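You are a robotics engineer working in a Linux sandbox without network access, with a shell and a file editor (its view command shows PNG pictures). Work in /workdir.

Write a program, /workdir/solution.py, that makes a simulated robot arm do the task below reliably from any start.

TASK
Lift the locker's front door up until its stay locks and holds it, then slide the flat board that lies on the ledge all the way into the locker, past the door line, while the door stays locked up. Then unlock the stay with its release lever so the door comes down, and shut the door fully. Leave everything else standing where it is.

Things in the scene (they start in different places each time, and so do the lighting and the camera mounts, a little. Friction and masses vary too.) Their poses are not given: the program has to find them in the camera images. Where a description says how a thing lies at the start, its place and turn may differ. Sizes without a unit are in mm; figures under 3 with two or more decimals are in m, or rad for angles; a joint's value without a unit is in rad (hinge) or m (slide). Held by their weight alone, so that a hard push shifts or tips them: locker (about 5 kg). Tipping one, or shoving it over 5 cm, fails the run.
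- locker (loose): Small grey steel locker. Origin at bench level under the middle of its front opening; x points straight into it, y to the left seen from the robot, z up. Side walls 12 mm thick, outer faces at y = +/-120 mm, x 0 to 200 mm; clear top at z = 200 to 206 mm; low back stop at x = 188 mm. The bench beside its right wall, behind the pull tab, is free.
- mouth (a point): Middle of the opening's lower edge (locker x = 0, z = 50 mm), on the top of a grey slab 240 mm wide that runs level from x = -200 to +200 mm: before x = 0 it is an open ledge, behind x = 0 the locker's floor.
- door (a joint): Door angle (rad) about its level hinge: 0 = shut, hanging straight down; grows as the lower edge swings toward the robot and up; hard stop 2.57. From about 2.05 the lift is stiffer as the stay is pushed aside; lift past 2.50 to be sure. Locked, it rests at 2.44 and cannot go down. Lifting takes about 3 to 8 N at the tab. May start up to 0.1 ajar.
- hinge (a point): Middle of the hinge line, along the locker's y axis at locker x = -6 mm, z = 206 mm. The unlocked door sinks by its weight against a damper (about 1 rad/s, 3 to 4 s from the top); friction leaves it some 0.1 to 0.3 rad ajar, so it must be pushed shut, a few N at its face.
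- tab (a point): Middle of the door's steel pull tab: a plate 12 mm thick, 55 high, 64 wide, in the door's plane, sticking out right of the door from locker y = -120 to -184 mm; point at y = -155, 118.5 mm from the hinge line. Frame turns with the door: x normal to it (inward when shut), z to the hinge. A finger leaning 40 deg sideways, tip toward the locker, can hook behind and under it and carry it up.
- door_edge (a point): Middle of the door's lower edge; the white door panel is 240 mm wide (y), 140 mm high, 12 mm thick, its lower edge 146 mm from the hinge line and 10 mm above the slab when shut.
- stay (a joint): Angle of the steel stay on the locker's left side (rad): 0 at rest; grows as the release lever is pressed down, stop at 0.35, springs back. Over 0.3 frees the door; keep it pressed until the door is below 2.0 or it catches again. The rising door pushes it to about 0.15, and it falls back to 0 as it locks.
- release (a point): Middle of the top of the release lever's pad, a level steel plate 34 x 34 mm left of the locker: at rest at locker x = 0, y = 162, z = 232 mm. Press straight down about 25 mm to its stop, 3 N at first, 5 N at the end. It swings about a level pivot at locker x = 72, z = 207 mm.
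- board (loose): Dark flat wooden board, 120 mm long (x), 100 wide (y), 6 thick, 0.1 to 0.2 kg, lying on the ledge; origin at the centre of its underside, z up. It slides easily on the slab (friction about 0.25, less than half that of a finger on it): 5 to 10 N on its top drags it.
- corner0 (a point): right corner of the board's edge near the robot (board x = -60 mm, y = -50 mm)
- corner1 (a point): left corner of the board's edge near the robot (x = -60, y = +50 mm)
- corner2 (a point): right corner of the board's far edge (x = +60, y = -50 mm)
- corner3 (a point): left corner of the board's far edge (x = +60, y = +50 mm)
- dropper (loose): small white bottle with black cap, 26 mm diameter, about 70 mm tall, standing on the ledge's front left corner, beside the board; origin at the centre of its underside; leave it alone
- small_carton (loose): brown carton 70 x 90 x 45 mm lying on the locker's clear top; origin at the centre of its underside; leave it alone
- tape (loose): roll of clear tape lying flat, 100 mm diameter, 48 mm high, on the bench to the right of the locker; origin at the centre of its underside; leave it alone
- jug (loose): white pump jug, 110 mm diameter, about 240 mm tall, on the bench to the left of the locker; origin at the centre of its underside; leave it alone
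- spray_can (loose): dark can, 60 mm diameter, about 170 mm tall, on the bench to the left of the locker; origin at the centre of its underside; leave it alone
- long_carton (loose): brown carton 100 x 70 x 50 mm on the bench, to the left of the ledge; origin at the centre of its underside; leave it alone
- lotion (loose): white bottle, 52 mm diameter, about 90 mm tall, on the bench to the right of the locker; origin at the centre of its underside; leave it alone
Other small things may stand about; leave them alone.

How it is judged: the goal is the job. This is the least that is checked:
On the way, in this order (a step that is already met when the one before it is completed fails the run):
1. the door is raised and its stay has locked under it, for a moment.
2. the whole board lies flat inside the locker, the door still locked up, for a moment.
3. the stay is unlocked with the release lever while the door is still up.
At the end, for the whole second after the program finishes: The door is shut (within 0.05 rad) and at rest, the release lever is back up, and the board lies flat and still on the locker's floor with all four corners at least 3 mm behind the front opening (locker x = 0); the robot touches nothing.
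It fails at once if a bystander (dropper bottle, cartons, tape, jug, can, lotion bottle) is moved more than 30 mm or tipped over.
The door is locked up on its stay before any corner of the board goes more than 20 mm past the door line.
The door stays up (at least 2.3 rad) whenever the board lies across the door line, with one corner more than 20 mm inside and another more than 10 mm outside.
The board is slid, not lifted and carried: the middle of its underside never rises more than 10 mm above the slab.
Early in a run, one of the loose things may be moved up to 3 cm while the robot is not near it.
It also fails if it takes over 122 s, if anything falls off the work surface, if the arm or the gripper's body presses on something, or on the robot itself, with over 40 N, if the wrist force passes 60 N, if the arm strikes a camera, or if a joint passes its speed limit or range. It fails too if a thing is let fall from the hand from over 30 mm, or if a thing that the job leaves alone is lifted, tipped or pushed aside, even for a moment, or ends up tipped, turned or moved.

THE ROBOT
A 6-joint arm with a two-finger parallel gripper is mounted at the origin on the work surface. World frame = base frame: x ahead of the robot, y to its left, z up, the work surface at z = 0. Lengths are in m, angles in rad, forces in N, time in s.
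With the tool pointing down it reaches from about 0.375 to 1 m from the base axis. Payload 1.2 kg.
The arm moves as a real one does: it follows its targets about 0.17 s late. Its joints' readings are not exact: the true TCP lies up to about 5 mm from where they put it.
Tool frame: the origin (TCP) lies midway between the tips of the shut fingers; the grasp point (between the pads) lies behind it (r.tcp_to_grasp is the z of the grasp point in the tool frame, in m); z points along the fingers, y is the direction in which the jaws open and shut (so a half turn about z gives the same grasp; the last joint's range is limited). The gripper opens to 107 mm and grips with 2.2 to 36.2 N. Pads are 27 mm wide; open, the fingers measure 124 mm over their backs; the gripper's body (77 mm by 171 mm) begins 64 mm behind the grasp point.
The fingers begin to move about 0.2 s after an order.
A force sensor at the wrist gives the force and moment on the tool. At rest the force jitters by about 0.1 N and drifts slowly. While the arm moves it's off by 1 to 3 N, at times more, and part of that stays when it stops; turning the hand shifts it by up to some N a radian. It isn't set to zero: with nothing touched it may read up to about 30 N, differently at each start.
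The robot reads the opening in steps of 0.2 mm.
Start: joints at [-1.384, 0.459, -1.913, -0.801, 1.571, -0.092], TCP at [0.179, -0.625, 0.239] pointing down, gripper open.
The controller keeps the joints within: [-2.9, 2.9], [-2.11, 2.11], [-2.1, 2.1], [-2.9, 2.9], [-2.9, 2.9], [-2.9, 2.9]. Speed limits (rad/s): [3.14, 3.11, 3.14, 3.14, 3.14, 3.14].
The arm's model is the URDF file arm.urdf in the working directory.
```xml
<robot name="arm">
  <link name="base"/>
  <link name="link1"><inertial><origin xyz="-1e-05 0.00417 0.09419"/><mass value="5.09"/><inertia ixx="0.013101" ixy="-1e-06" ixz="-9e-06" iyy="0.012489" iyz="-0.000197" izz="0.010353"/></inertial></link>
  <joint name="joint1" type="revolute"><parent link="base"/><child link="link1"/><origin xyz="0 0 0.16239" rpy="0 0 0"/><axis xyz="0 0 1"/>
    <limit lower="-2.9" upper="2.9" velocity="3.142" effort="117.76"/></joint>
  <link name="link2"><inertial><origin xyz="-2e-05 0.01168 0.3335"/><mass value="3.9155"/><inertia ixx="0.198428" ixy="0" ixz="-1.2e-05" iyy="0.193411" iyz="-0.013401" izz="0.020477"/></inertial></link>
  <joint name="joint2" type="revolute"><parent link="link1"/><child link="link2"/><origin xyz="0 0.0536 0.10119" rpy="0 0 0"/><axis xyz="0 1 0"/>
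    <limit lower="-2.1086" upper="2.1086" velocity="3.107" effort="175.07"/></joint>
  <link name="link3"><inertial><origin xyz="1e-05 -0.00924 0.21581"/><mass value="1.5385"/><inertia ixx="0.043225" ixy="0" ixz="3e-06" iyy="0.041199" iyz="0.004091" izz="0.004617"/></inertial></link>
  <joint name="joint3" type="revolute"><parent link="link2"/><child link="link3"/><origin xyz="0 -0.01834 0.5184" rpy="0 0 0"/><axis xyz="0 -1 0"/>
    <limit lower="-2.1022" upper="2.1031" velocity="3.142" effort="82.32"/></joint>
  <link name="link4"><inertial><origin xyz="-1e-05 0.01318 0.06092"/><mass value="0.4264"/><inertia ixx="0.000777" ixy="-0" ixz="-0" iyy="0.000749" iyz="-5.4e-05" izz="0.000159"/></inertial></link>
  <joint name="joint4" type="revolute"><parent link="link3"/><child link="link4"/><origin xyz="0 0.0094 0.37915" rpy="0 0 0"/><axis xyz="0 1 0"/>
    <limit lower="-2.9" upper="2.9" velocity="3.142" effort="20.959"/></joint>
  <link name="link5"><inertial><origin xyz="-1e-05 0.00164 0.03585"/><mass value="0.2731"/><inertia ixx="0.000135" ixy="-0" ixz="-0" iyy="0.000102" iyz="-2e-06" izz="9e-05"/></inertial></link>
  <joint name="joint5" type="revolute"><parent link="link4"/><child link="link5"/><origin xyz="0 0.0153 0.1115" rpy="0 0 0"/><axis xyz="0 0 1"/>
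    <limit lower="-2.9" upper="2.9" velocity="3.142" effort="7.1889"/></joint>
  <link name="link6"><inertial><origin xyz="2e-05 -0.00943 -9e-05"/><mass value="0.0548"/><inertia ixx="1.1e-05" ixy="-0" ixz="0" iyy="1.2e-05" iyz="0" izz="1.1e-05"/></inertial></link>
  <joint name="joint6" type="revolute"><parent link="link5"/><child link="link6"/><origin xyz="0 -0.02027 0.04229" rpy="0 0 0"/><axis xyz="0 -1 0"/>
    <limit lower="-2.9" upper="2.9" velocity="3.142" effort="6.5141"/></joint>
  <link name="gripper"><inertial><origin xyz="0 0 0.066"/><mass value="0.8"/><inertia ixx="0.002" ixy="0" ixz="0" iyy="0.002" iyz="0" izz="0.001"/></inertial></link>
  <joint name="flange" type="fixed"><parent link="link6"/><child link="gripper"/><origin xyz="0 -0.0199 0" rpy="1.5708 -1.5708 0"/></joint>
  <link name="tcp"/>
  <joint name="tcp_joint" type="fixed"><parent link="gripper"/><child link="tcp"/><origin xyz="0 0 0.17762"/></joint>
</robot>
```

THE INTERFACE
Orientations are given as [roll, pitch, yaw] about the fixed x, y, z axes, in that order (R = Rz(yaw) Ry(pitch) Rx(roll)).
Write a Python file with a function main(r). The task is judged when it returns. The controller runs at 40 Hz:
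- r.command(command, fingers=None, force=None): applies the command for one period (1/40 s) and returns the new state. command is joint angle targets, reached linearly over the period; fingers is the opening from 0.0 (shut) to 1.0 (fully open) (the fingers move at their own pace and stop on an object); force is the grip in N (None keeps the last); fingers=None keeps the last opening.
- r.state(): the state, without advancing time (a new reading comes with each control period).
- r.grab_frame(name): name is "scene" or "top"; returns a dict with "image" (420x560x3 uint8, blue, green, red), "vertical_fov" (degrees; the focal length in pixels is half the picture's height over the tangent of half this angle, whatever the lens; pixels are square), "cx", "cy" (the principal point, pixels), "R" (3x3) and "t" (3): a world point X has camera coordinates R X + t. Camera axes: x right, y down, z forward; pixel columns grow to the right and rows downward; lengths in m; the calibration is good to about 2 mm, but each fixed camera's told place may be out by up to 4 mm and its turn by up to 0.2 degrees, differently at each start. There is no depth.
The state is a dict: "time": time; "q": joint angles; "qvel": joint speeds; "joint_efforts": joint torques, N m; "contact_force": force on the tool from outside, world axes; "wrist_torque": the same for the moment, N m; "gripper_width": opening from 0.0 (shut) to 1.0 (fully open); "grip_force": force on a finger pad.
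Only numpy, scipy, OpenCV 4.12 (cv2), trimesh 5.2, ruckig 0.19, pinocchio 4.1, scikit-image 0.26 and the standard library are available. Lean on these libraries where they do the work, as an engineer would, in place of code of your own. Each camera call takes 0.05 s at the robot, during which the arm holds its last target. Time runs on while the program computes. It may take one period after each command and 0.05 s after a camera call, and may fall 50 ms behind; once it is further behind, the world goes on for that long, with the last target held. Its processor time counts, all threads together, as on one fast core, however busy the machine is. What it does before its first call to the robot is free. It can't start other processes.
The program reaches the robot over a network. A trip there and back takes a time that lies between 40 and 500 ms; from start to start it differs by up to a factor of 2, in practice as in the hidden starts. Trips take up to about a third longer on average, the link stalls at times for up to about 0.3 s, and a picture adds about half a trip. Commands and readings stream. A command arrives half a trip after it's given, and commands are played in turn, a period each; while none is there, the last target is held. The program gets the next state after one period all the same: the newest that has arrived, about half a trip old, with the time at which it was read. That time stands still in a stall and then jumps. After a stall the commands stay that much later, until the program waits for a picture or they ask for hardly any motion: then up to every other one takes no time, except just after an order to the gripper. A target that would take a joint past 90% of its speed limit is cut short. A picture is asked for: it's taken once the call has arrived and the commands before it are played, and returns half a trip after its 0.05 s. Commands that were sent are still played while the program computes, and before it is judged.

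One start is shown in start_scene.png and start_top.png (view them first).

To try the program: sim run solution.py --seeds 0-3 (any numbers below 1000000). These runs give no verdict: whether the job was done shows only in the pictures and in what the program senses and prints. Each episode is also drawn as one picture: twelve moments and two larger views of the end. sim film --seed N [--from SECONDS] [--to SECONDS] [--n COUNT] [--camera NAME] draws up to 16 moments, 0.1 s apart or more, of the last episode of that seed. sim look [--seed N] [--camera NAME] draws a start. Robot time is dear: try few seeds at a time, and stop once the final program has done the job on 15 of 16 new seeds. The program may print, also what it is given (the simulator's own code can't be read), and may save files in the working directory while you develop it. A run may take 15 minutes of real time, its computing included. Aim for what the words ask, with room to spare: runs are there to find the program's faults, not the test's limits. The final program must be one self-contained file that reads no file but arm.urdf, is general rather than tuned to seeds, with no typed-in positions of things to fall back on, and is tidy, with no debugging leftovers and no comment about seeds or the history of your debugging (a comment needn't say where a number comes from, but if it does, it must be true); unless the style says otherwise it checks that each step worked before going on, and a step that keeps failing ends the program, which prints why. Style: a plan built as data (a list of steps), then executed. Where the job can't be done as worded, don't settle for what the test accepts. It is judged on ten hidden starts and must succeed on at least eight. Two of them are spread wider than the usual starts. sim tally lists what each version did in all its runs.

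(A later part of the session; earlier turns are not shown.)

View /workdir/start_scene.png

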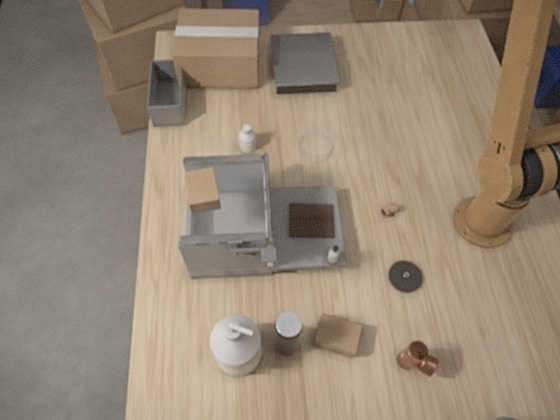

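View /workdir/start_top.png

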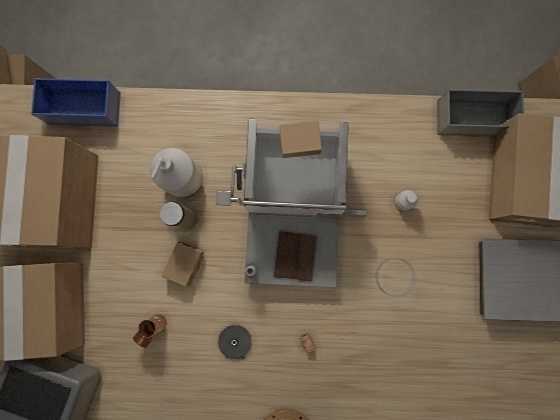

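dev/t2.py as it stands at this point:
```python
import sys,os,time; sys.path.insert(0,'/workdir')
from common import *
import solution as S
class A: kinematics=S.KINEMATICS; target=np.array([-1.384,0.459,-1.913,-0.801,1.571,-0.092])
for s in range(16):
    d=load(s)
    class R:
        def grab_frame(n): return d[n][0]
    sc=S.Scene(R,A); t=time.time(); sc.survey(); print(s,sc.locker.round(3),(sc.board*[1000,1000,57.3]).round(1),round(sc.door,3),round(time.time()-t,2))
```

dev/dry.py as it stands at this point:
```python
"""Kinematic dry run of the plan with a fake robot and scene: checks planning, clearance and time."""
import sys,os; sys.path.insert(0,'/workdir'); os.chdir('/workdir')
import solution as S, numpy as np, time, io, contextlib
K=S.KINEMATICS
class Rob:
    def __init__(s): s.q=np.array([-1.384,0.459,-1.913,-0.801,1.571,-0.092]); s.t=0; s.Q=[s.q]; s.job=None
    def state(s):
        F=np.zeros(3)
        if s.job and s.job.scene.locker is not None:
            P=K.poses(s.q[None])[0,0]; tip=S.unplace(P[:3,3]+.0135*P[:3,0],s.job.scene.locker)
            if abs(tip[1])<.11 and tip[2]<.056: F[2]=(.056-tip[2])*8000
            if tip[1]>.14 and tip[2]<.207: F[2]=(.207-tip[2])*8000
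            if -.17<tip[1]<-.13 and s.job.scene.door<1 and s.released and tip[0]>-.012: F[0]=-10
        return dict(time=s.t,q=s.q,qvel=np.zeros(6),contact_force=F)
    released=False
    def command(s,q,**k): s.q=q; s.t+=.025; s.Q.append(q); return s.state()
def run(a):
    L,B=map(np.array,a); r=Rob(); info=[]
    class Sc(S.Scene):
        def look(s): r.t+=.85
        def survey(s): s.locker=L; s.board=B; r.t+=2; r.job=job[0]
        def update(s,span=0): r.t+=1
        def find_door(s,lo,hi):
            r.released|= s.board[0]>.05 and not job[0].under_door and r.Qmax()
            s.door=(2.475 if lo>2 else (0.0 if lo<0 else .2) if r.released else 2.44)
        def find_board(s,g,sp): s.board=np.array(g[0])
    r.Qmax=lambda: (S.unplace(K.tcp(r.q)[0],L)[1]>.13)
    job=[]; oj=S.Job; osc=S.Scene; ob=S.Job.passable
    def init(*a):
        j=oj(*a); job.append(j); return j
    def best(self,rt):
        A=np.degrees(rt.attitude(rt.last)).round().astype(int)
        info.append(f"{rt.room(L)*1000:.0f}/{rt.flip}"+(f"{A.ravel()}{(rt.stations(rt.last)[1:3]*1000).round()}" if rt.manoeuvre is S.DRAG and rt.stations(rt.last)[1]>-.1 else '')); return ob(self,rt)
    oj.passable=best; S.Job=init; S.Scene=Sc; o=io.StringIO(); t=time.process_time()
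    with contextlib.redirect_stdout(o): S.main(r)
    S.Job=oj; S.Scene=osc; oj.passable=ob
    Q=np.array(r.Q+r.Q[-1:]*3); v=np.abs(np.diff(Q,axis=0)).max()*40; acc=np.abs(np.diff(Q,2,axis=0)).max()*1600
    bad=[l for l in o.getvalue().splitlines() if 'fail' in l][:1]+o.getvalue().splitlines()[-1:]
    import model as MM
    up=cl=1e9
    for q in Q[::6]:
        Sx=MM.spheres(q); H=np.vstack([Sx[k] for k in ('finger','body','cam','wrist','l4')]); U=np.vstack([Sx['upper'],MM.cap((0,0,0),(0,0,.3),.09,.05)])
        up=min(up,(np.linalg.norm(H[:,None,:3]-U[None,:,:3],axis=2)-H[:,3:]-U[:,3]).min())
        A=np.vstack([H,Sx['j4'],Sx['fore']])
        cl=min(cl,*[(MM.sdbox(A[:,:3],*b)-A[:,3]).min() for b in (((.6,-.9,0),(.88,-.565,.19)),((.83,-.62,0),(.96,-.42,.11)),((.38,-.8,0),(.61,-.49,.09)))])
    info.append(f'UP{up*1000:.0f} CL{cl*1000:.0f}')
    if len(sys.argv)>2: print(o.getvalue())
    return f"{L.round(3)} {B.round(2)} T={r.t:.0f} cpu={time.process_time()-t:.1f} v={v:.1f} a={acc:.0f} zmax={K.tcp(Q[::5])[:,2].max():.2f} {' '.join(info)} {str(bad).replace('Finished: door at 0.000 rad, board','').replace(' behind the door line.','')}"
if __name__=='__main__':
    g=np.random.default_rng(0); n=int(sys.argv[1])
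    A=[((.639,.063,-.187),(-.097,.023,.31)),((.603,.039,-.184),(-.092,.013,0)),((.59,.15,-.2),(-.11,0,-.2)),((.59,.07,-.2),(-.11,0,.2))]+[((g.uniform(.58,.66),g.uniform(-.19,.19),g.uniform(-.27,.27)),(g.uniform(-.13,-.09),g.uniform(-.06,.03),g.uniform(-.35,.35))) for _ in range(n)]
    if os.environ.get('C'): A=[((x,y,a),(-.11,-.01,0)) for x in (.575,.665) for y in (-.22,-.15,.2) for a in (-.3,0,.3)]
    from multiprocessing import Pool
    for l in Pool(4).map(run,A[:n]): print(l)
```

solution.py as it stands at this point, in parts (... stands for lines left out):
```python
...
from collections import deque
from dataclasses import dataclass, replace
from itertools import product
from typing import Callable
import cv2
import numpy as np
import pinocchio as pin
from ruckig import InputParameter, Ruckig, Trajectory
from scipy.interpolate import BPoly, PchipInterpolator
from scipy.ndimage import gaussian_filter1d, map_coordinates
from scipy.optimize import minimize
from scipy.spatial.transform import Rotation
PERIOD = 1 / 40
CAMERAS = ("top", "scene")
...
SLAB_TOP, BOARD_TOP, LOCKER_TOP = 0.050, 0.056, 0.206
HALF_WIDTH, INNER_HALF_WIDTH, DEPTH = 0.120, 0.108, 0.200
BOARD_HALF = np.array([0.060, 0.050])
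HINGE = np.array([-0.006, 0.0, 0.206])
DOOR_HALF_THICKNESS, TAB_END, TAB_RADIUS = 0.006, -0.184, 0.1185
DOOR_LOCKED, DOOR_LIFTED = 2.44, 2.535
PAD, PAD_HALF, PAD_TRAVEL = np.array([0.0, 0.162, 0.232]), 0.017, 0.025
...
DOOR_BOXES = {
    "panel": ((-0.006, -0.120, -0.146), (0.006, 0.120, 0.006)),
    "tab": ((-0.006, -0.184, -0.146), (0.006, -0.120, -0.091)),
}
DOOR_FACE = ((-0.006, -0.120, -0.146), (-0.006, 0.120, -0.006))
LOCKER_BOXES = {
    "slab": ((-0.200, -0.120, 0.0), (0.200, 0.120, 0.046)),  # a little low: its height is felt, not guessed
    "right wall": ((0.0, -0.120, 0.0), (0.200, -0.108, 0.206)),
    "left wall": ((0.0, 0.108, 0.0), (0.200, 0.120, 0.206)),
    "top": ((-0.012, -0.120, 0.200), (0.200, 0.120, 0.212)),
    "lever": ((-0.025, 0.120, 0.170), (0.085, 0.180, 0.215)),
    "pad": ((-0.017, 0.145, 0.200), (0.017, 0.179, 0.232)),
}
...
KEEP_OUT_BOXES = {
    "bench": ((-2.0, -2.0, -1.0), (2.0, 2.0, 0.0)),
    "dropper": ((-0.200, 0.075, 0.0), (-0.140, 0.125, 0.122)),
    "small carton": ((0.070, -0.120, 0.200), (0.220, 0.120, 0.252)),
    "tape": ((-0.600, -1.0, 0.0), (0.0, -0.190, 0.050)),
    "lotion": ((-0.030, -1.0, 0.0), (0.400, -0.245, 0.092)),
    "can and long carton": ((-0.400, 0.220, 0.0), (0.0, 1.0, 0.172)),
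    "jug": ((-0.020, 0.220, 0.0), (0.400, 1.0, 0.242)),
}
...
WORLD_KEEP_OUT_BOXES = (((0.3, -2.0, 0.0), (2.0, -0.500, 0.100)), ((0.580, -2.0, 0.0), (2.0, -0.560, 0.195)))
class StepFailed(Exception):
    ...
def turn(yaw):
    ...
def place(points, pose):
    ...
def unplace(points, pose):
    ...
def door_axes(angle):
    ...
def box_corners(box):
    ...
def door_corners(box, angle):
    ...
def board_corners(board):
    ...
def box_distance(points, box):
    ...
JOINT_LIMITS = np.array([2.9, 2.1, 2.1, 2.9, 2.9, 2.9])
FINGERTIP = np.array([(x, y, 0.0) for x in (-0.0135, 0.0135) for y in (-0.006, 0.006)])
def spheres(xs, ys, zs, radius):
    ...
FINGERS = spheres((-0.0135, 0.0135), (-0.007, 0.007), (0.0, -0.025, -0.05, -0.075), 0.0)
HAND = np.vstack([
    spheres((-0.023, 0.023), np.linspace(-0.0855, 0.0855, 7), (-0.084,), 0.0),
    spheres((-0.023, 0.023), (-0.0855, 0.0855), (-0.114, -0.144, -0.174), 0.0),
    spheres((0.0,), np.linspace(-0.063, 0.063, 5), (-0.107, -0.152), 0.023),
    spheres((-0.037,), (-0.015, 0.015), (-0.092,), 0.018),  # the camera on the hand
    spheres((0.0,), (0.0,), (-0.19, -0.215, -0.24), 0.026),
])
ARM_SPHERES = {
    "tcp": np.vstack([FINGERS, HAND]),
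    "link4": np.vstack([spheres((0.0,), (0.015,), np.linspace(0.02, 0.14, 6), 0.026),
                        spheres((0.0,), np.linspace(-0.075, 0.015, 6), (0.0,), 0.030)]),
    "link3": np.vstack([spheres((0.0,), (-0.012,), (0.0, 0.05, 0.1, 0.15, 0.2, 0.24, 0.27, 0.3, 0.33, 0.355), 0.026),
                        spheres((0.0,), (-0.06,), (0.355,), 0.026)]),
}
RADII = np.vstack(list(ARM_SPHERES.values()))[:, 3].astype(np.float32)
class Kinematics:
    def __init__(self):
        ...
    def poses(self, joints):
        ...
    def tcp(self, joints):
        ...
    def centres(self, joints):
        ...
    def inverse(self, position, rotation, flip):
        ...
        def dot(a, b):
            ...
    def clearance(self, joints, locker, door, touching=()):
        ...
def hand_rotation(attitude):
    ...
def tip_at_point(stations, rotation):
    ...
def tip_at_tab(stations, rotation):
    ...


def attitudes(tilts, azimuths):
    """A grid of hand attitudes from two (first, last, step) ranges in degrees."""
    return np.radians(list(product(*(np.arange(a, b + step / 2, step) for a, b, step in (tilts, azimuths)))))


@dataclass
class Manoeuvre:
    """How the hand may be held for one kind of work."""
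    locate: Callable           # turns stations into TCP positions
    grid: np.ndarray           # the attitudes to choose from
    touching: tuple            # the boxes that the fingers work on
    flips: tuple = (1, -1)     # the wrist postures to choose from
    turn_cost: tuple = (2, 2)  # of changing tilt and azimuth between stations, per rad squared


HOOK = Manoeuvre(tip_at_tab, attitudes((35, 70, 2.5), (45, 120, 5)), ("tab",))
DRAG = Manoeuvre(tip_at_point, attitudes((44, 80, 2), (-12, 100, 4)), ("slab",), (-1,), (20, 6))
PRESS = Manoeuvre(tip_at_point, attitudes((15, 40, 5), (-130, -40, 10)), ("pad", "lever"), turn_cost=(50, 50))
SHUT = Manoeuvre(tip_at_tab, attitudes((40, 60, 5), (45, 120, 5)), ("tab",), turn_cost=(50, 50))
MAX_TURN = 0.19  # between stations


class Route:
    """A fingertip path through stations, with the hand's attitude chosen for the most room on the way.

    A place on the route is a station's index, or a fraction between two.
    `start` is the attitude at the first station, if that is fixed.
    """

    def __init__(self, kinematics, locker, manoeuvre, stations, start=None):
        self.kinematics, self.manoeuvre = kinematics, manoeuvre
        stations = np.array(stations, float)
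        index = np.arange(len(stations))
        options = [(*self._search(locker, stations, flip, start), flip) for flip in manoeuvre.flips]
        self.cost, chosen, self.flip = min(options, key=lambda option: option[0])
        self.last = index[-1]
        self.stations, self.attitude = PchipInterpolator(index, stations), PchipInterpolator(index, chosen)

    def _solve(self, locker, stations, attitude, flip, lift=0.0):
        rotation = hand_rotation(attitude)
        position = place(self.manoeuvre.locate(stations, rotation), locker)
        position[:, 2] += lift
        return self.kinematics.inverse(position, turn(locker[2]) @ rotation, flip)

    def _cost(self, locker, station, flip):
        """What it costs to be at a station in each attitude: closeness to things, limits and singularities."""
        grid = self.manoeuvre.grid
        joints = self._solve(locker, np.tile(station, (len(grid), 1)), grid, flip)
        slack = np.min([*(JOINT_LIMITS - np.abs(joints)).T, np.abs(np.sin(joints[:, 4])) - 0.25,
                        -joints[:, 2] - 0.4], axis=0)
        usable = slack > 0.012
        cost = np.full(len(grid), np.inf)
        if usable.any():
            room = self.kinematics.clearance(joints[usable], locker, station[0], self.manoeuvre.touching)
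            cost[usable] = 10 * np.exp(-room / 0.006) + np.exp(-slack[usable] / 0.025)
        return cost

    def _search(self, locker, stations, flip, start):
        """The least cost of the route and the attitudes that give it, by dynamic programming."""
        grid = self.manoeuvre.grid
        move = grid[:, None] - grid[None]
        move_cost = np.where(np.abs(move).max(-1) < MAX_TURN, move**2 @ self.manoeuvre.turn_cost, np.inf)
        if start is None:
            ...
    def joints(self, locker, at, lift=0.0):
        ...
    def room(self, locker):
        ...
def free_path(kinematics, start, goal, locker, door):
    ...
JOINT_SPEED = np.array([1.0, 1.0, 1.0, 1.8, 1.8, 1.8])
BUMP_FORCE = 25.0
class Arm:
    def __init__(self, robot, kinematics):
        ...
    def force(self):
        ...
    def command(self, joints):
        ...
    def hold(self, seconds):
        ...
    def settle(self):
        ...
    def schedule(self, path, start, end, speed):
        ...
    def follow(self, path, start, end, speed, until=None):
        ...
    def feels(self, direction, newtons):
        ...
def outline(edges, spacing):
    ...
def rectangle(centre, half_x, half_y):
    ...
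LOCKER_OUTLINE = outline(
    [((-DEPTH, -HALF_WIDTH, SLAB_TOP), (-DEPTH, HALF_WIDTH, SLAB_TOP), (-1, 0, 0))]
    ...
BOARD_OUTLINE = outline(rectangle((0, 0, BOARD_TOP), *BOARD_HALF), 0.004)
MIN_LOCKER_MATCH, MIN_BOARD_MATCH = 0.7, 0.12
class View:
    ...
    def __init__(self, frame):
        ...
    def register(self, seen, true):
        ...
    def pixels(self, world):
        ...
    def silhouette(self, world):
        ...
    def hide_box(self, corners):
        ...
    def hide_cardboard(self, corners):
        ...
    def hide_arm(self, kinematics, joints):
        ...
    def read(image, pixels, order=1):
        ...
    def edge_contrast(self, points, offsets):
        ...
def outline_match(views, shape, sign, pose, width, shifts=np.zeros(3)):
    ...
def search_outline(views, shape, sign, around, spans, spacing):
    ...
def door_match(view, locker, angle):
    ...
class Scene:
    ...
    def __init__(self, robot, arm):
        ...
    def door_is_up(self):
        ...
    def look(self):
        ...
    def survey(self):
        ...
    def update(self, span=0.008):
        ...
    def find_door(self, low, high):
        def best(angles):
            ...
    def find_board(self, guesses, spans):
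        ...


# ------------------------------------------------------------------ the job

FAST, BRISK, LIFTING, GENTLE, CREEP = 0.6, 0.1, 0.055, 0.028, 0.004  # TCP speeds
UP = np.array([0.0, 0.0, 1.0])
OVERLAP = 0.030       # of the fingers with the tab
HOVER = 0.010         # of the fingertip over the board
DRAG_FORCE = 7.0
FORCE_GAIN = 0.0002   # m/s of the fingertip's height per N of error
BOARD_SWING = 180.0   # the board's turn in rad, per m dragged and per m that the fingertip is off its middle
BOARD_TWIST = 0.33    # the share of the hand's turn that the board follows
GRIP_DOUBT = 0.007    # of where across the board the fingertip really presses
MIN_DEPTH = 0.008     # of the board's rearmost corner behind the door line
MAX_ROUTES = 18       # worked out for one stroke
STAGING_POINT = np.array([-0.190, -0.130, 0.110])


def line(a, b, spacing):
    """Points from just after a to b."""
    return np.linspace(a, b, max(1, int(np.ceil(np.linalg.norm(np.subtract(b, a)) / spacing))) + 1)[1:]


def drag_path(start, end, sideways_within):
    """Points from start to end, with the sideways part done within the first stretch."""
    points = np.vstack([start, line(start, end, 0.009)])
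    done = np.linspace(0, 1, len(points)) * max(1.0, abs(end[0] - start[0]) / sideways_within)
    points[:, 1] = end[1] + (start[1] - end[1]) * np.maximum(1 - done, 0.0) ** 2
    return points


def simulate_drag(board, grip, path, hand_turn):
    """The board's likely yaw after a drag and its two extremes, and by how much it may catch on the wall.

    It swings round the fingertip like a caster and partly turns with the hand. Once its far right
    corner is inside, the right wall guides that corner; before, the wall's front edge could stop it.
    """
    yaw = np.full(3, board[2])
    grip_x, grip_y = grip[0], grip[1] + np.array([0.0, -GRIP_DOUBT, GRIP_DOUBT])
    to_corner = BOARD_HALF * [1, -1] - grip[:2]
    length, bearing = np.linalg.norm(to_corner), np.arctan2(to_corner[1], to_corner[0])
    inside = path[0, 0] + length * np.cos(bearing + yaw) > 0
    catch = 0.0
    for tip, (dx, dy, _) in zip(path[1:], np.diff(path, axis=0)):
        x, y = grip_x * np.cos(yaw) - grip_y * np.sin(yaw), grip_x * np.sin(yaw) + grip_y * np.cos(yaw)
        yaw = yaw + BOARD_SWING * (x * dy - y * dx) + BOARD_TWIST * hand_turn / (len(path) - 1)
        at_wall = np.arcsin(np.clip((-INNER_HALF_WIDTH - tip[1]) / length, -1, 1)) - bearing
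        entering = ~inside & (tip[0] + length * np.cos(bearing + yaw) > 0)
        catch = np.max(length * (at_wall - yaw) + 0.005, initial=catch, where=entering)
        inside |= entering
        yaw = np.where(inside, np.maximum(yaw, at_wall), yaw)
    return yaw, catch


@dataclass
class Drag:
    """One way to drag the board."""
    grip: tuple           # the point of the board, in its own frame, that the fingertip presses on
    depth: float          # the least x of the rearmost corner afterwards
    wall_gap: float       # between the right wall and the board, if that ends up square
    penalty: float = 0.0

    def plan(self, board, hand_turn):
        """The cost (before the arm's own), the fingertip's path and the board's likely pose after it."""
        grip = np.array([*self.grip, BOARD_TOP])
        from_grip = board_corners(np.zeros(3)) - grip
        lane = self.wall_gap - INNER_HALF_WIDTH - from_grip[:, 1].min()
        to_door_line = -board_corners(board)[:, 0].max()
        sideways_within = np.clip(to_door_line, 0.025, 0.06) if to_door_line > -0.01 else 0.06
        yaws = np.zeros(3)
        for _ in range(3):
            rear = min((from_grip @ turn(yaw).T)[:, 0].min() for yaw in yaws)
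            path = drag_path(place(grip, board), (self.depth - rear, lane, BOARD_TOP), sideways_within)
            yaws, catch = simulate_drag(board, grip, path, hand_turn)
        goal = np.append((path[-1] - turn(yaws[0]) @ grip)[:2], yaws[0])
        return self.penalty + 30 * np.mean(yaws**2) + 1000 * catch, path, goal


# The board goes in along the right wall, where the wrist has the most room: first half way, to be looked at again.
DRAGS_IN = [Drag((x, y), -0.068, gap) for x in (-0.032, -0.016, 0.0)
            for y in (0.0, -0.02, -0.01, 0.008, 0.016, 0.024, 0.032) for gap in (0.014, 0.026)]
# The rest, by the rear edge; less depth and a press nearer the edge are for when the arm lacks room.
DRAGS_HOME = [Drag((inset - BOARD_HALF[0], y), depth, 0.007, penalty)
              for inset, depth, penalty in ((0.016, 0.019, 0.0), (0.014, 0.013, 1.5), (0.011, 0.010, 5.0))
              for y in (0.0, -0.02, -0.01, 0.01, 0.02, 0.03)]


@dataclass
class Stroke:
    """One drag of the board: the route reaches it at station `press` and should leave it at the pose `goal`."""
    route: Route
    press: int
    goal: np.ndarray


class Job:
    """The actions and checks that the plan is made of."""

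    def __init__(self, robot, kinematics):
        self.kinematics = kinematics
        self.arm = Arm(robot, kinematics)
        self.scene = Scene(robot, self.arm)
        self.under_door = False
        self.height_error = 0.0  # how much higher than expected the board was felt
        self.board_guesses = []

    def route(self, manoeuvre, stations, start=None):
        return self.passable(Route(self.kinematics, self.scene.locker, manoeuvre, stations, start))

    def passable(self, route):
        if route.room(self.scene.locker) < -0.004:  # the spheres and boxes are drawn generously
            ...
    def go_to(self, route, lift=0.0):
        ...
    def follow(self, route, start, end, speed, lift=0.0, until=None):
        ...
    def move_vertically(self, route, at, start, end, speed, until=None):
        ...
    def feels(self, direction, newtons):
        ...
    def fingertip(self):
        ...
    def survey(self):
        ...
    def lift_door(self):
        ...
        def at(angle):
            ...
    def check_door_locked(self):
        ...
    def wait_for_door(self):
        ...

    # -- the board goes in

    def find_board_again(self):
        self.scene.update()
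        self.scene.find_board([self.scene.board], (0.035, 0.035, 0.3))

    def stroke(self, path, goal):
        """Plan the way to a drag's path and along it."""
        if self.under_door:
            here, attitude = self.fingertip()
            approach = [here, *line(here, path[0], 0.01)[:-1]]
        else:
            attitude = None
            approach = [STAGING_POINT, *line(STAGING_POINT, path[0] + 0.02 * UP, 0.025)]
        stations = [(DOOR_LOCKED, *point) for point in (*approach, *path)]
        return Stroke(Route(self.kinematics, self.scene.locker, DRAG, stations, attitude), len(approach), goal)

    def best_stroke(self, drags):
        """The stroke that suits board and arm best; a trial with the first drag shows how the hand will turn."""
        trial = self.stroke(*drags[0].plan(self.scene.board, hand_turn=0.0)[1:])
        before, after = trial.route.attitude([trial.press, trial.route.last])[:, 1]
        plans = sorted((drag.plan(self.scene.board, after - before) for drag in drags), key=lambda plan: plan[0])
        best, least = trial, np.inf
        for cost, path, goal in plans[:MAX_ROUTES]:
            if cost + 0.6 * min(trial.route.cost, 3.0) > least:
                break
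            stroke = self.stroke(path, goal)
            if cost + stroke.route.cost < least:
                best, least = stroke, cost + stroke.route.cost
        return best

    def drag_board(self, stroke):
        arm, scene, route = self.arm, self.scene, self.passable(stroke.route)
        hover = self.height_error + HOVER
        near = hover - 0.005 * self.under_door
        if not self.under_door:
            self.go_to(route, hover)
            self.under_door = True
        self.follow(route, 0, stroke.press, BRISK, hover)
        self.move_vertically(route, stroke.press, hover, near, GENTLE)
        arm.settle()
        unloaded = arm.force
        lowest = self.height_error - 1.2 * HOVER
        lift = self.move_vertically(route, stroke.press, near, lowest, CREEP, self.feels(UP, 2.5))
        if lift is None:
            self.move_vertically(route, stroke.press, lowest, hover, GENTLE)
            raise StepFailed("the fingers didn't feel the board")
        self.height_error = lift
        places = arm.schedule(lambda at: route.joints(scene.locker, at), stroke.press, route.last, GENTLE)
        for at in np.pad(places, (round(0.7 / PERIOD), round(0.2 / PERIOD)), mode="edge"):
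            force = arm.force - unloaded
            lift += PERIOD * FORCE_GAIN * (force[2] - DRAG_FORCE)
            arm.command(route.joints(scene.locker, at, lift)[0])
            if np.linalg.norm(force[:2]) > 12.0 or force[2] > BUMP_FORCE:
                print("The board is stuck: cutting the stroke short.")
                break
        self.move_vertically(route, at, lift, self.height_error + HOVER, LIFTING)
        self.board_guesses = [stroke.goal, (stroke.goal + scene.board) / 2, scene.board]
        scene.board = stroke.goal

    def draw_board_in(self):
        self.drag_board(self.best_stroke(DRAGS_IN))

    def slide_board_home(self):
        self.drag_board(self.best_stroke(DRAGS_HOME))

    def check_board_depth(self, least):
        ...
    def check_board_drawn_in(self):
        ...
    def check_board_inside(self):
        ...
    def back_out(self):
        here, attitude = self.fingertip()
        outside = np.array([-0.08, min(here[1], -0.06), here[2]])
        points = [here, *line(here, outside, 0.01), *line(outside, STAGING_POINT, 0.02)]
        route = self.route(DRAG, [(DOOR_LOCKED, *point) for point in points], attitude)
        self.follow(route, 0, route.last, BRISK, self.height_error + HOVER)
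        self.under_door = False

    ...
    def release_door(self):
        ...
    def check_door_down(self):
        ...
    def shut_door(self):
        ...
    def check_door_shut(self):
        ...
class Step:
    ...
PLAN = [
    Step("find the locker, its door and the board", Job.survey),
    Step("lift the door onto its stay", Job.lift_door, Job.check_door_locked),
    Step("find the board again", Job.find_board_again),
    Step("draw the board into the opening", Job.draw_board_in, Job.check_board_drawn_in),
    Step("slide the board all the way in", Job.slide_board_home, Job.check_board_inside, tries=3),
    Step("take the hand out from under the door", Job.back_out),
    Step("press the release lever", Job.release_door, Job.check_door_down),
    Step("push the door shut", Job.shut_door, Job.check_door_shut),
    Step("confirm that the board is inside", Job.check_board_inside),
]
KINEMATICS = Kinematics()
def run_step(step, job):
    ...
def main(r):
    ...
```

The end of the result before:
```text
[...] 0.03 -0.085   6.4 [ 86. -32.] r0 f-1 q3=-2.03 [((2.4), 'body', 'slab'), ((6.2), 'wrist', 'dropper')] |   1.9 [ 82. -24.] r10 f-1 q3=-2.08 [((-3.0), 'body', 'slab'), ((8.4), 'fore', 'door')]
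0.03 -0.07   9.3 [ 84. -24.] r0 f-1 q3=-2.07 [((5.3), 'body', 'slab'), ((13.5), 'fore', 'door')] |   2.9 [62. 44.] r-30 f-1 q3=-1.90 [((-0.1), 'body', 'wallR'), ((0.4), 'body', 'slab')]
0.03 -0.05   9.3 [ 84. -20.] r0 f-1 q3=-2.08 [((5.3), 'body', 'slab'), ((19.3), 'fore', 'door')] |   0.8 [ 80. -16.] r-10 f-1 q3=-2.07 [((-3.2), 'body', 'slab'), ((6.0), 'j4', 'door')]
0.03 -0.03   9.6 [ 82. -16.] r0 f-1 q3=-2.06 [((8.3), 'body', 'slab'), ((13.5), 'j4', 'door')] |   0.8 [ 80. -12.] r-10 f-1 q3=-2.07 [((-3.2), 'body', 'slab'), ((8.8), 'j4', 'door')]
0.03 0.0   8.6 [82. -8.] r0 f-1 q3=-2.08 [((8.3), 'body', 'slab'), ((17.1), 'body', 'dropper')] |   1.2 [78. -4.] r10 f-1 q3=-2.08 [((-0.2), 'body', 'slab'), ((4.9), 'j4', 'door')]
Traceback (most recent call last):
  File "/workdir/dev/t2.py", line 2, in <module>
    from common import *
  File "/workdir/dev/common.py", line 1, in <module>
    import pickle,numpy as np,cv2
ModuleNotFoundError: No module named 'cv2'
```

```bash
cd /workdir && export OMP_NUM_THREADS=1; PYTHONPATH=$PYTHONPATH:dev python dev/t2.py; python - <<'EOF'
import sys; sys.path.insert(0,'dev'); sys.argv=['x','1','v']
import dry
print(dry.run(((.582,.119,-.182),(-.095,-.007,.067))))
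EOF
```

```bash
cd /workdir && cat dev/an.py; ls data | head -50; nproc
```

```text
0 [ 0.635  0.062 -0.193] [-96.9  22.6  19.1] 0.016 0.76
1 [0.633 0.072 0.188] [-119.2   -7.9   -9. ] 0.076 0.82
2 [ 0.625 -0.001 -0.153] [-126.4   -0.2   -3.4] 0.072 0.81
3 [0.621 0.064 0.034] [-114.3  -38.4   -9. ] 0.064 0.84
4 [ 0.652  0.044 -0.174] [-115.4  -57.     2.2] 0.092 0.85
5 [ 0.626  0.148 -0.079] [-116.8  -11.    -3.3] 0.06 0.83
6 [ 0.599 -0.067 -0.05 ] [-108.3   12.8   14.2] 0.028 0.85
7 [ 0.604 -0.064 -0.113] [-102.     0.2   17.8] 0.0 0.85
8 [0.611 0.12  0.11 ] [-99.4 -34.6  -8.1] -0.004 0.78
9 [0.62  0.015 0.123] [-129.2   13.6    2.2] 0.056 0.79
10 [ 0.621 -0.125 -0.145] [-120.4   -2.8    3.8] 0.1 0.77
11 [ 0.614  0.039 -0.19 ] [-105.9  -19.5    1.8] 0.0 0.73
12 [ 0.639  0.044 -0.137] [-104.3  -14.9    0.4] 0.068 0.76
13 [ 0.634  0.027 -0.091] [-119.   -13.8   -3.3] 0.06 0.72
14 [0.595 0.021 0.142] [-112.2  -15.   -12.2] 0.096 0.73
15 [ 0.602  0.039 -0.187] [-91.4  12.6  -0.2] 0.0 0.73
  2.0 s  done: find the locker, its door and the board
 21.4 s  done: lift the door onto its stay
 22.4 s  done: find the board again
 37.0 s  done: draw the board into the opening
 47.2 s  done: slide the board all the way in
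 50.6 s  done: take the hand out from under the door
 64.8 s  done: press the release lever
 80.4 s  done: push the door shut
 81.4 s  done: confirm that the board is inside
Finished: door at 0.000 rad, board 16 mm behind the door line.

[ 0.582  0.119 -0.182] [-0.1  -0.01  0.07] T=81 cpu=7.2 v=1.8 a=17 zmax=0.51 13/-1 29/-1 19/-1[76 60][-32. -36.] -4/-1[80 48][ 29. -51.] -4/-1 23/1 26/-1 UP101 CL103 [' 16 mm']
```

```text
import sys,os,pickle; sys.path.insert(0,'/workdir'); os.chdir('/workdir')
import solution as S, numpy as np, cv2
D=pickle.load(open(f'data/r{sys.argv[1]}.pkl','rb')); log=D['log']; fr=D['fr']; L=fr[-1]['locker']; K=S.KINEMATICS
t=np.array([s['time'] for q,s in log]); F=np.array([s['contact_force'] for q,s in log]); F=(F-F[0])@S.turn(L[2])
Pc=S.unplace(K.tcp(np.array([q for q,s in log])),L); Pm=S.unplace(K.tcp(np.array([s['q'] for q,s in log])),L)
def plot(series,t0,t1,H=260,W=1800):
    im=np.full((H,W,3),255,np.uint8); k=(t>=t0)&(t<=t1); lo=min(y[k].min() for y in series); hi=max(y[k].max() for y in series)
    for v in np.linspace(lo,hi,6):
        y=int(H-10-(v-lo)/(hi-lo)*(H-20)); cv2.line(im,(0,y),(W,y),(220,220,220)); cv2.putText(im,f'{v:.1f}',(0,y),0,.45,(0,0,0))
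    for v in range(int(t0)+1,int(t1)+1,2):
        x=int((v-t0)/(t1-t0)*W); cv2.line(im,(x,0),(x,H),(230,230,230)); cv2.putText(im,str(v),(x,H-2),0,.4,(0,0,0))
    for y,c in zip(series,[(0,0,255),(0,160,0),(255,0,0)]*2):
        cv2.polylines(im,[np.c_[(t[k]-t0)/(t1-t0)*W,H-10-(y[k]-lo)/(hi-lo)*(H-20)].astype(np.int32)],False,c,1,cv2.LINE_AA)
    return im
T=t[-1]; cv2.imwrite('pics/f.png',np.vstack([plot(s,a,b,H=h) for a,b in ((0,T/2),(T/2,T)) for s,h in ((list(F.T),420),(list(Pm.T*1000),200))]))
ims=[]
for i in range(0,len(fr),2):
    nxt=fr[min(i+2,len(fr)-1)]; row=[]
    for f in fr[i:i+2]:
        v=S.View(f['frame']); v.register(*D['reg'][f['name']]); c=v.pixels(S.place([-.02,-.03,.15],L)).astype(int)
        im=cv2.resize(cv2.getRectSubPix(f['frame']['image'],(241,241),(float(c[0]),float(c[1]))),None,fx=2,fy=2,interpolation=cv2.INTER_CUBIC)
        cv2.putText(im,f"{f['t']:.1f}",(5,20),0,.6,(0,255,255),2); row.append(im)
    ims.append(np.hstack(row))
while len(ims)%2: ims.append(ims[0]*0)
cv2.imwrite('pics/z.png',np.vstack([np.hstack(ims[i:i+2]) for i in range(2 if len(ims)>8 else 0,len(ims),2)]))
f5835140.pkl
f5839901.pkl
f5892538.pkl
f5964725.pkl
f5990668.pkl
f6024674.pkl
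f6029999.pkl
f6056629.pkl
f6069633.pkl
f6080984.pkl
f6084862.pkl
f6088065.pkl
f6102388.pkl
f6123706.pkl
f6125714.pkl
f6144023.pkl
f6161442.pkl
index.txt
probe.pkl
r5835140.pkl
r5892538.pkl
r5964725.pkl
r5990668.pkl
r6056629.pkl
r6069633.pkl
r6080984.pkl
r6102388.pkl
r6123706.pkl
r6144023.pkl
r6161442.pkl
4
```

```bash
cd /workdir && cp solution.py dev/sol_v5.py && python - <<'EOF'
s=open('solution.py').read()
def rep(a,b):
    global s
    assert s.count(a)==1,a
    s=s.replace(a,b)
i=s.index('@dataclass\nclass Drag:'); j=s.index('class Job:')
s=s[:i]+'''@dataclass
class Slide:
    """One way to slide the board: dragged by its top, or pushed by its rear edge."""
    grip: tuple           # where the fingertip rests meanwhile, in the board's frame
    depth: float          # the least x of the rearmost corner afterwards
    wall_gap: float       # between the right wall and the board, if that ends up square
    penalty: float = 0.0

    @property
    def pushes(self):
        return self.grip[0] < -BOARD_HALF[0]

    def plan(self, board, hand_turn):
        """The cost (before the arm's own), the fingertip's path and the board's likely pose after it."""
        grip = np.array([*self.grip, SLAB_TOP if self.pushes else BOARD_TOP])
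        start, from_grip = place(grip, board), board_corners(np.zeros(3)) - grip
        lane = self.wall_gap - INNER_HALF_WIDTH - from_grip[:, 1].min()
        to_door_line = -board_corners(board)[:, 0].max()
        sideways_within = np.clip(to_door_line, 0.025, 0.06) if to_door_line > -0.01 else 0.06
        if self.pushes:  # an edge can't be twisted, nor pushed much sideways
            hand_turn, sideways_within, most = 0.0, np.inf, 0.2 * abs(self.depth - start[0])
            lane = np.clip(lane, start[1] - most, start[1] + most)
        yaws = np.zeros(3)
        for _ in range(3):
            rear = min((from_grip @ turn(yaw).T)[:, 0].min() for yaw in yaws)
            path = slide_path(start, (self.depth - rear, lane, grip[2]), sideways_within)
            yaws, catch = simulate_slide(board, grip, path, hand_turn)
        goal = np.append((path[-1] - turn(yaws[0]) @ grip)[:2], yaws[0])
        if self.pushes:
            path = np.vstack([start - [RUN_UP, 0.0, 0.0], start - [RUN_UP / 2, 0.0, 0.0], path])
        return self.penalty + 30 * np.mean(yaws**2) + 1000 * catch, path, goal


# The board goes in along the right wall, where the wrist has the most room: first half way, to be looked at again.
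SLIDES_IN = [Slide((x, y), -0.068, gap) for x in (-0.032, -0.016, 0.0)
             for y in (0.0, -0.02, -0.01, 0.008, 0.016, 0.024, 0.032) for gap in (0.014, 0.026)]
# The rest of the way; the hand need not go as far in for a push, which is for when the arm lacks room to drag.
SLIDES_HOME = [Slide((x, y), depth, 0.007, penalty)
               for x, depth, penalty in ((-0.044, 0.019, 0.0), (-0.065, 0.019, 1.0), (-0.065, 0.011, 4.0))
               for y in (0.0, -0.02, -0.01, 0.01, 0.02, 0.03)]


@dataclass
class Stroke:
    """One slide of the board: the fingertip touches down at station `press` and should leave it at the pose `goal`."""
    route: Route
    press: int
    force: float
    goal: np.ndarray


'''+s[j:]
rep('def drag_path(','def slide_path(')
rep('def simulate_drag(','def simulate_slide(')
rep("likely yaw after a drag and","likely yaw after a slide and")
rep('DRAG_FORCE = 7.0\n','DRAG_FORCE = 7.0      # on the board\'s top\nSKIM_FORCE = 4.0      # on the slab, while pushing the board\'s edge\nRUN_UP = 0.014        # of the fingertip to that edge\n')
rep('''    def stroke(self, path, goal):
        """Plan the way to a drag's path and along it."""''','''    def stroke(self, slide, path, goal):
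        """Plan the way to a slide's path and along it."""''')
rep('''        return Stroke(Route(self.kinematics, self.scene.locker, DRAG, stations, attitude), len(approach), goal)
''','''        route = Route(self.kinematics, self.scene.locker, SLIDE, stations, attitude)
        return Stroke(route, len(approach), SKIM_FORCE if slide.pushes else DRAG_FORCE, goal)
''')
i=s.index('    def best_stroke'); j=s.index("        best, least = trial")
s=s[:i]+'''    def best_stroke(self, slides):
        """The stroke that suits board and arm best; a trial with the first slide shows how the hand will turn."""
        trial = self.stroke(slides[0], *slides[0].plan(self.scene.board, hand_turn=0.0)[1:])
        before, after = trial.route.attitude([trial.press, trial.route.last])[:, 1]
        plans = sorted(((*slide.plan(self.scene.board, after - before), slide) for slide in slides),
                       key=lambda plan: plan[0])
'''+s[j:]
rep("for cost, path, goal in plans","for cost, path, goal, slide in plans")
rep("stroke = self.stroke(path, goal)","stroke = self.stroke(slide, path, goal)")
rep("def drag_board(","def slide_board(")
rep("self.drag_board(self.best_stroke(DRAGS_IN))","self.slide_board(self.best_stroke(SLIDES_IN))")
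rep("self.drag_board(self.best_stroke(DRAGS_HOME))","self.slide_board(self.best_stroke(SLIDES_HOME))")
rep("force[2] - DRAG_FORCE","force[2] - stroke.force")
rep("DRAG = Manoeuvre","SLIDE = Manoeuvre")
rep("self.route(DRAG,","self.route(SLIDE,")
rep("the fingers didn't feel the board","the fingers felt neither board nor slab")
rep("# of the fingertip over the board","# of the fingertip over where it touches down")
rep("# how much higher than expected the board was felt","# how much higher than expected the last touch-down was felt")
open('solution.py','w').write(s)
s=open('dev/dry.py').read()
s=s.replace('S.DRAG','S.SLIDE').replace("if abs(tip[1])<.11 and tip[2]<.056: F[2]=(.056-tip[2])*8000","h=.056 if s.force>5 else .05\n            if abs(tip[1])<.11 and tip[2]<h: F[2]=(h-tip[2])*8000")
s=s.replace("    released=False\n","    released=False; force=7\n")
s=s.replace("def find_board(s,g,sp): s.board=np.array(g[0])","""def find_board(s,g,sp):
            s.board=np.array(g[0])
            if len(g)>1 and not r.kicked:
                r.kicked=True; k=float(os.environ.get('K',0)); s.board=s.board+[0,.032*k,k]""")
s=s.replace("L,B=map(np.array,a); r=Rob(); info=[]","L,B=map(np.array,a); r=Rob(); info=[]; r.kicked=False")
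s=s.replace("    def best(self,rt):","    osb=oj.slide_board\n    def sb(self,st): r.force=st.force; info.append('P' if st.force<5 else 'D'); return osb(self,st)\n    oj.slide_board=sb\n    def best(self,rt):")
s=s.replace("oj.passable=ob\n","oj.passable=ob; oj.slide_board=osb\n")
s=s.replace("A=[((.639","A=[((.582,.119,-.182),(-.095,-.007,.067)),((.639")
s=s.replace("""v={v:.1f} a={acc:.0f} zmax={K.tcp(Q[::5])[:,2].max():.2f} ""","")
open('dev/dry.py','w').write(s)
EOF
export OMP_NUM_THREADS=1; python dev/dry.py 12; echo; K=.35 python dev/dry.py 12; echo; C=1 python dev/dry.py 18
```

```text
[ 0.582  0.119 -0.182] [-0.1  -0.01  0.07] T=82 cpu=7.2 13/-1 29/-1 D 19/-1[76 60][-32. -36.] P 7/-1[80 52][ 13. -41.] 7/-1 23/1 26/-1 UP101 CL103 [' 17 mm']
[ 0.639  0.063 -0.187] [-0.1   0.02  0.31] T=86 cpu=9.7 24/1 22/1 D 14/-1[76 28][  2. -44.] D 15/-1[80 20][ 40. -51.] 15/-1 23/1 24/-1 UP133 CL94 [' 22 mm']
[ 0.603  0.039 -0.184] [-0.09  0.01  0.  ] T=84 cpu=8.3 23/1 22/1 D 18/-1[72 48][ -0. -54.] P 4/-1[80 40][ 19. -41.] 6/-1 23/1 26/-1 UP115 CL102 [' 21 mm']
[ 0.59  0.15 -0.2 ] [-0.11  0.   -0.2 ] T=83 cpu=6.6 14/-1 28/-1 D 18/-1[68 60][-19. -54.] P -1/-1[80 52][ 22. -41.] -1/-1 23/1 26/-1 UP100 CL107 [' 16 mm']
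[ 0.59  0.07 -0.2 ] [-0.11  0.    0.2 ] T=84 cpu=8.7 20/1 19/1 D 15/-1[80 56][-15. -36.] P 6/-1[80 52][ 15. -41.] 6/-1 23/1 26/-1 UP110 CL102 [' 17 mm']
[ 0.631 -0.087 -0.248] [-0.13  0.01  0.29] T=85 cpu=8.5 24/1 25/1 D 24/-1[74 20][ -0. -36.] D 18/-1[78  8][ 39. -41.] 18/-1 23/1 25/-1 UP149 CL81 [' 19 mm']
[0.629 0.087 0.024] [-0.09  0.01 -0.35] T=84 cpu=4.4 24/1 25/1 D 29/-1[70 52][-31. -44.] D 18/-1[78 12][ 38. -51.] 18/-1 23/1 25/-1 UP148 CL105 [' 19 mm']
[ 0.649 -0.177  0.124] [-0.12  0.02  0.03] T=83 cpu=4.8 15/1 24/1 D 30/-1[68 28][ -0. -44.] D 21/-1[76  0][ 39. -41.] 21/-1 23/1 26/1 UP191 CL22 [' 19 mm']
[ 0.604 -0.029 -0.255] [-0.13  0.    0.1 ] T=85 cpu=8.5 24/1 22/1 D 16/-1[76 52][ -1. -44.] P 2/-1[80 40][ 18. -41.] 2/-1 23/1 25/-1 UP118 CL84 [' 19 mm']
[ 0.629 -0.044  0.268] [-0.09  0.    0.11] T=80 cpu=4.5 24/1 25/1 D 30/-1[68 32][-18. -28.] D 20/-1[76  0][ 39. -41.] 20/-1 23/1 26/1 UP174 CL68 [' 19 mm']
[ 0.635 -0.042 -0.197] [-0.1  -0.01 -0.13] T=84 cpu=4.5 24/1 25/1 D 29/-1[70 52][-31. -44.] D 18/-1[78  4][ 44. -61.] 18/-1 23/1 25/-1 UP143 CL67 [' 27 mm']
[0.619 0.148 0.234] [-0.12 -0.01 -0.12] T=82 cpu=4.6 24/1 25/1 D 26/-1[70 44][-15. -44.] D 18/-1[78  8][ 40. -61.] 18/-1 23/1 26/1 UP159 CL75 [' 22 mm']

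[ 0.582  0.119 -0.182] [-0.1  -0.01  0.07] T=37 cpu=13.8 13/-1 29/-1 D 19/-1[76 60][-32. -36.] P -4/-1[80 52][ 24. -31.] P -4/-1[80 52][ 24. -31.] P -4/-1[80 52][ 24. -31.] UP101 CL103 ['Try 1 of 3 to slide the board all the way in failed: the arm has no room for this.', 'Stopped: could not slide the board all the way in.']
[ 0.639  0.063 -0.187] [-0.1   0.02  0.31] T=87 cpu=8.3 24/1 22/1 D 14/-1[76 28][  2. -44.] D 15/-1[80 12][ 40. -21.] 12/-1 23/1 24/-1 UP133 CL94 [' 20 mm']
[ 0.603  0.039 -0.184] [-0.09  0.01  0.  ] T=85 cpu=7.6 23/1 22/1 D 18/-1[72 48][ -0. -54.] P 7/-1[80 40][ 11. -21.] 6/-1 23/1 26/-1 UP115 CL102 [' 14 mm']
[ 0.59  0.15 -0.2 ] [-0.11  0.   -0.2 ] T=38 cpu=13.5 14/-1 28/-1 D 18/-1[68 60][-19. -54.] P -8/-1[80 48][ 29. -31.] P -8/-1[80 48][ 29. -31.] P -8/-1[80 48][ 29. -31.] UP100 CL107 ['Try 1 of 3 to slide the board all the way in failed: the arm has no room for this.', 'Stopped: could not slide the board all the way in.']
[ 0.59  0.07 -0.2 ] [-0.11  0.    0.2 ] T=85 cpu=7.9 20/1 19/1 D 15/-1[80 56][-15. -36.] P -3/-1[80 44][ 25. -31.] -3/-1 23/1 26/-1 UP109 CL102 [' 16 mm']
[ 0.631 -0.087 -0.248] [-0.13  0.01  0.29] T=86 cpu=7.2 24/1 25/1 D 24/-1[74 20][ -0. -36.] D 18/-1[78  8][ 40. -21.] 18/-1 23/1 25/-1 UP149 CL81 [' 19 mm']
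[0.629 0.087 0.024] [-0.09  0.01 -0.35] T=84 cpu=3.6 24/1 25/1 D 29/-1[70 52][-31. -44.] D 16/-1[78 12][ 40. -31.] 18/-1 23/1 25/-1 UP148 CL105 [' 21 mm']
[ 0.649 -0.177  0.124] [-0.12  0.02  0.03] T=83 cpu=3.9 15/1 24/1 D 30/-1[68 28][ -0. -44.] D 18/-1[76  4][ 40. -21.] 18/-1 23/1 26/1 UP191 CL22 [' 19 mm']
[ 0.604 -0.029 -0.255] [-0.13  0.    0.1 ] T=85 cpu=7.2 24/1 22/1 D 16/-1[76 52][ -1. -44.] P 8/-1[80 40][ 11. -21.] 6/-1 23/1 25/-1 UP118 CL84 [' 14 mm']
[ 0.629 -0.044  0.268] [-0.09  0.    0.11] T=81 cpu=3.7 24/1 25/1 D 30/-1[68 32][-18. -28.] D 18/-1[78  4][ 40. -21.] 18/-1 23/1 26/1 UP174 CL68 [' 19 mm']
[ 0.635 -0.042 -0.197] [-0.1  -0.01 -0.13] T=84 cpu=3.5 24/1 25/1 D 29/-1[70 52][-31. -44.] D 17/-1[78  8][ 40. -31.] 18/-1 23/1 25/-1 UP143 CL67 [' 21 mm']
[0.619 0.148 0.234] [-0.12 -0.01 -0.12] T=81 cpu=3.6 24/1 25/1 D 26/-1[70 44][-15. -44.] D 17/-1[78  8][ 40. -31.] 18/-1 23/1 26/1 UP159 CL75 [' 19 mm']

[ 0.575 -0.22  -0.3  ] [-0.11 -0.01  0.  ] T=80 cpu=4.7 19/1 25/1 D 26/-1[72 44][-30. -28.] D 19/-1[76  4][ 38. -61.] 19/-1 23/1 26/1 UP155 CL30 [' 19 mm']
[ 0.575 -0.22   0.   ] [-0.11 -0.01  0.  ] T=82 cpu=3.1 5/1 25/1 D 34/-1[62 32][-30. -28.] D 21/-1[76  4][ 38. -61.] 21/-1 23/1 25/1 UP170 CL21 [' 19 mm']
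[ 0.575 -0.22   0.3  ] [-0.11 -0.01  0.  ] T=82 cpu=2.8 4/1 25/1 D 29/-1[58 16][ -2. -44.] D 22/-1[74  8][ 39. -41.] 22/-1 21/-1 19/1 UP181 CL15 [' 19 mm']
[ 0.575 -0.15  -0.3  ] [-0.11 -0.01  0.  ] T=84 cpu=5.1 24/1 25/1 D 27/-1[72 44][-14. -44.] D 13/-1[78 16][ 38. -51.] 13/-1 23/1 25/-1 UP130 CL64 [' 19 mm']
[ 0.575 -0.15   0.   ] [-0.11 -0.01  0.  ] T=80 cpu=3.2 24/1 25/1 D 30/-1[64 36][-30. -28.] D 21/-1[76  0][ 38. -61.] 21/-1 23/1 26/1 UP160 CL27 [' 19 mm']
[ 0.575 -0.15   0.3  ] [-0.11 -0.01  0.  ] T=82 cpu=3.1 21/1 24/1 D 30/-1[62 20][ -2. -44.] D 21/-1[76  8][ 39. -41.] 21/-1 21/-1 26/1 UP174 CL26 [' 19 mm']
[ 0.575  0.2   -0.3  ] [-0.11 -0.01  0.  ] T=37 cpu=17.9 18/-1 25/-1 D 9/-1[72 60][ -4. -54.] P -6/-1[64 48][ 22. -41.] P -6/-1[64 48][ 22. -41.] P -6/-1[64 48][ 22. -41.] UP83 CL121 ['Try 1 of 3 to slide the board all the way in failed: the arm has no room for this.', 'Stopped: could not slide the board all the way in.']
[0.575 0.2   0.   ] [-0.11 -0.01  0.  ] T=83 cpu=7.0 20/1 20/1 D 20/-1[76 60][-31. -36.] P 10/-1[78 52][  9. -41.] 10/-1 23/1 26/-1 UP113 CL108 [' 11 mm']
[0.575 0.2   0.3  ] [-0.11 -0.01  0.  ] T=84 cpu=5.0 24/1 25/1 D 27/-1[72 48][-31. -36.] D 17/-1[78 16][ 38. -51.] 18/-1 23/1 25/-1 UP139 CL108 [' 19 mm']
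[ 0.665 -0.22  -0.3  ] [-0.11 -0.01  0.  ] T=80 cpu=3.8 12/1 25/1 D 31/-1[68 12][-30. -28.] D 19/-1[76  0][ 38. -51.] 19/-1 23/1 25/1 UP224 CL27 [' 19 mm']
[ 0.665 -0.22   0.   ] [-0.11 -0.01  0.  ] T=83 cpu=3.1 6/1 25/1 D 30/-1[64 36][-30. -28.] D 21/-1[76  0][ 38. -61.] 21/-1 23/1 20/1 UP186 CL15 [' 19 mm']
[ 0.665 -0.22   0.3  ] [-0.11 -0.01  0.  ] T=82 cpu=3.3 2/1 26/1 D 33/-1[64 16][-15. -32.] D 21/-1[76  4][ 40. -41.] 21/-1 23/1 15/1 UP201 CL8 [' 23 mm']
[ 0.665 -0.15  -0.3  ] [-0.11 -0.01  0.  ] T=80 cpu=3.8 24/1 25/1 D 31/-1[68 12][-30. -28.] D 19/-1[76  0][ 38. -51.] 19/-1 23/1 26/1 UP200 CL32 [' 19 mm']
[ 0.665 -0.15   0.   ] [-0.11 -0.01  0.  ] T=81 cpu=3.5 21/1 25/1 D 28/-1[68 40][-30. -28.] D 20/-1[76  0][ 38. -61.] 20/-1 23/1 26/1 UP184 CL25 [' 19 mm']
[ 0.665 -0.15   0.3  ] [-0.11 -0.01  0.  ] T=82 cpu=3.2 21/1 24/1 D 36/-1[60 28][-30. -28.] D 20/-1[76  4][ 38. -51.] 21/-1 23/1 26/1 UP194 CL26 [' 19 mm']
[ 0.665  0.2   -0.3  ] [-0.11 -0.01  0.  ] T=82 cpu=7.8 18/-1 26/-1 D 24/-1[74  8][-31. -36.] P 10/-1[78  8][ 17. -41.] 10/-1 23/1 26/-1 UP131 CL113 [' 19 mm']
[0.665 0.2   0.   ] [-0.11 -0.01  0.  ] T=82 cpu=4.8 24/1 24/1 D 30/-1[70 20][-31. -36.] D 16/-1[78  8][ 38. -51.] 16/-1 23/1 24/-1 UP190 CL111 [' 19 mm']
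[0.665 0.2   0.3  ] [-0.11 -0.01  0.  ] T=80 cpu=3.6 24/1 25/1 D 31/-1[68 12][-30. -28.] D 19/-1[76  0][ 38. -51.] 19/-1 23/1 26/1 UP220 CL105 [' 19 mm']
```

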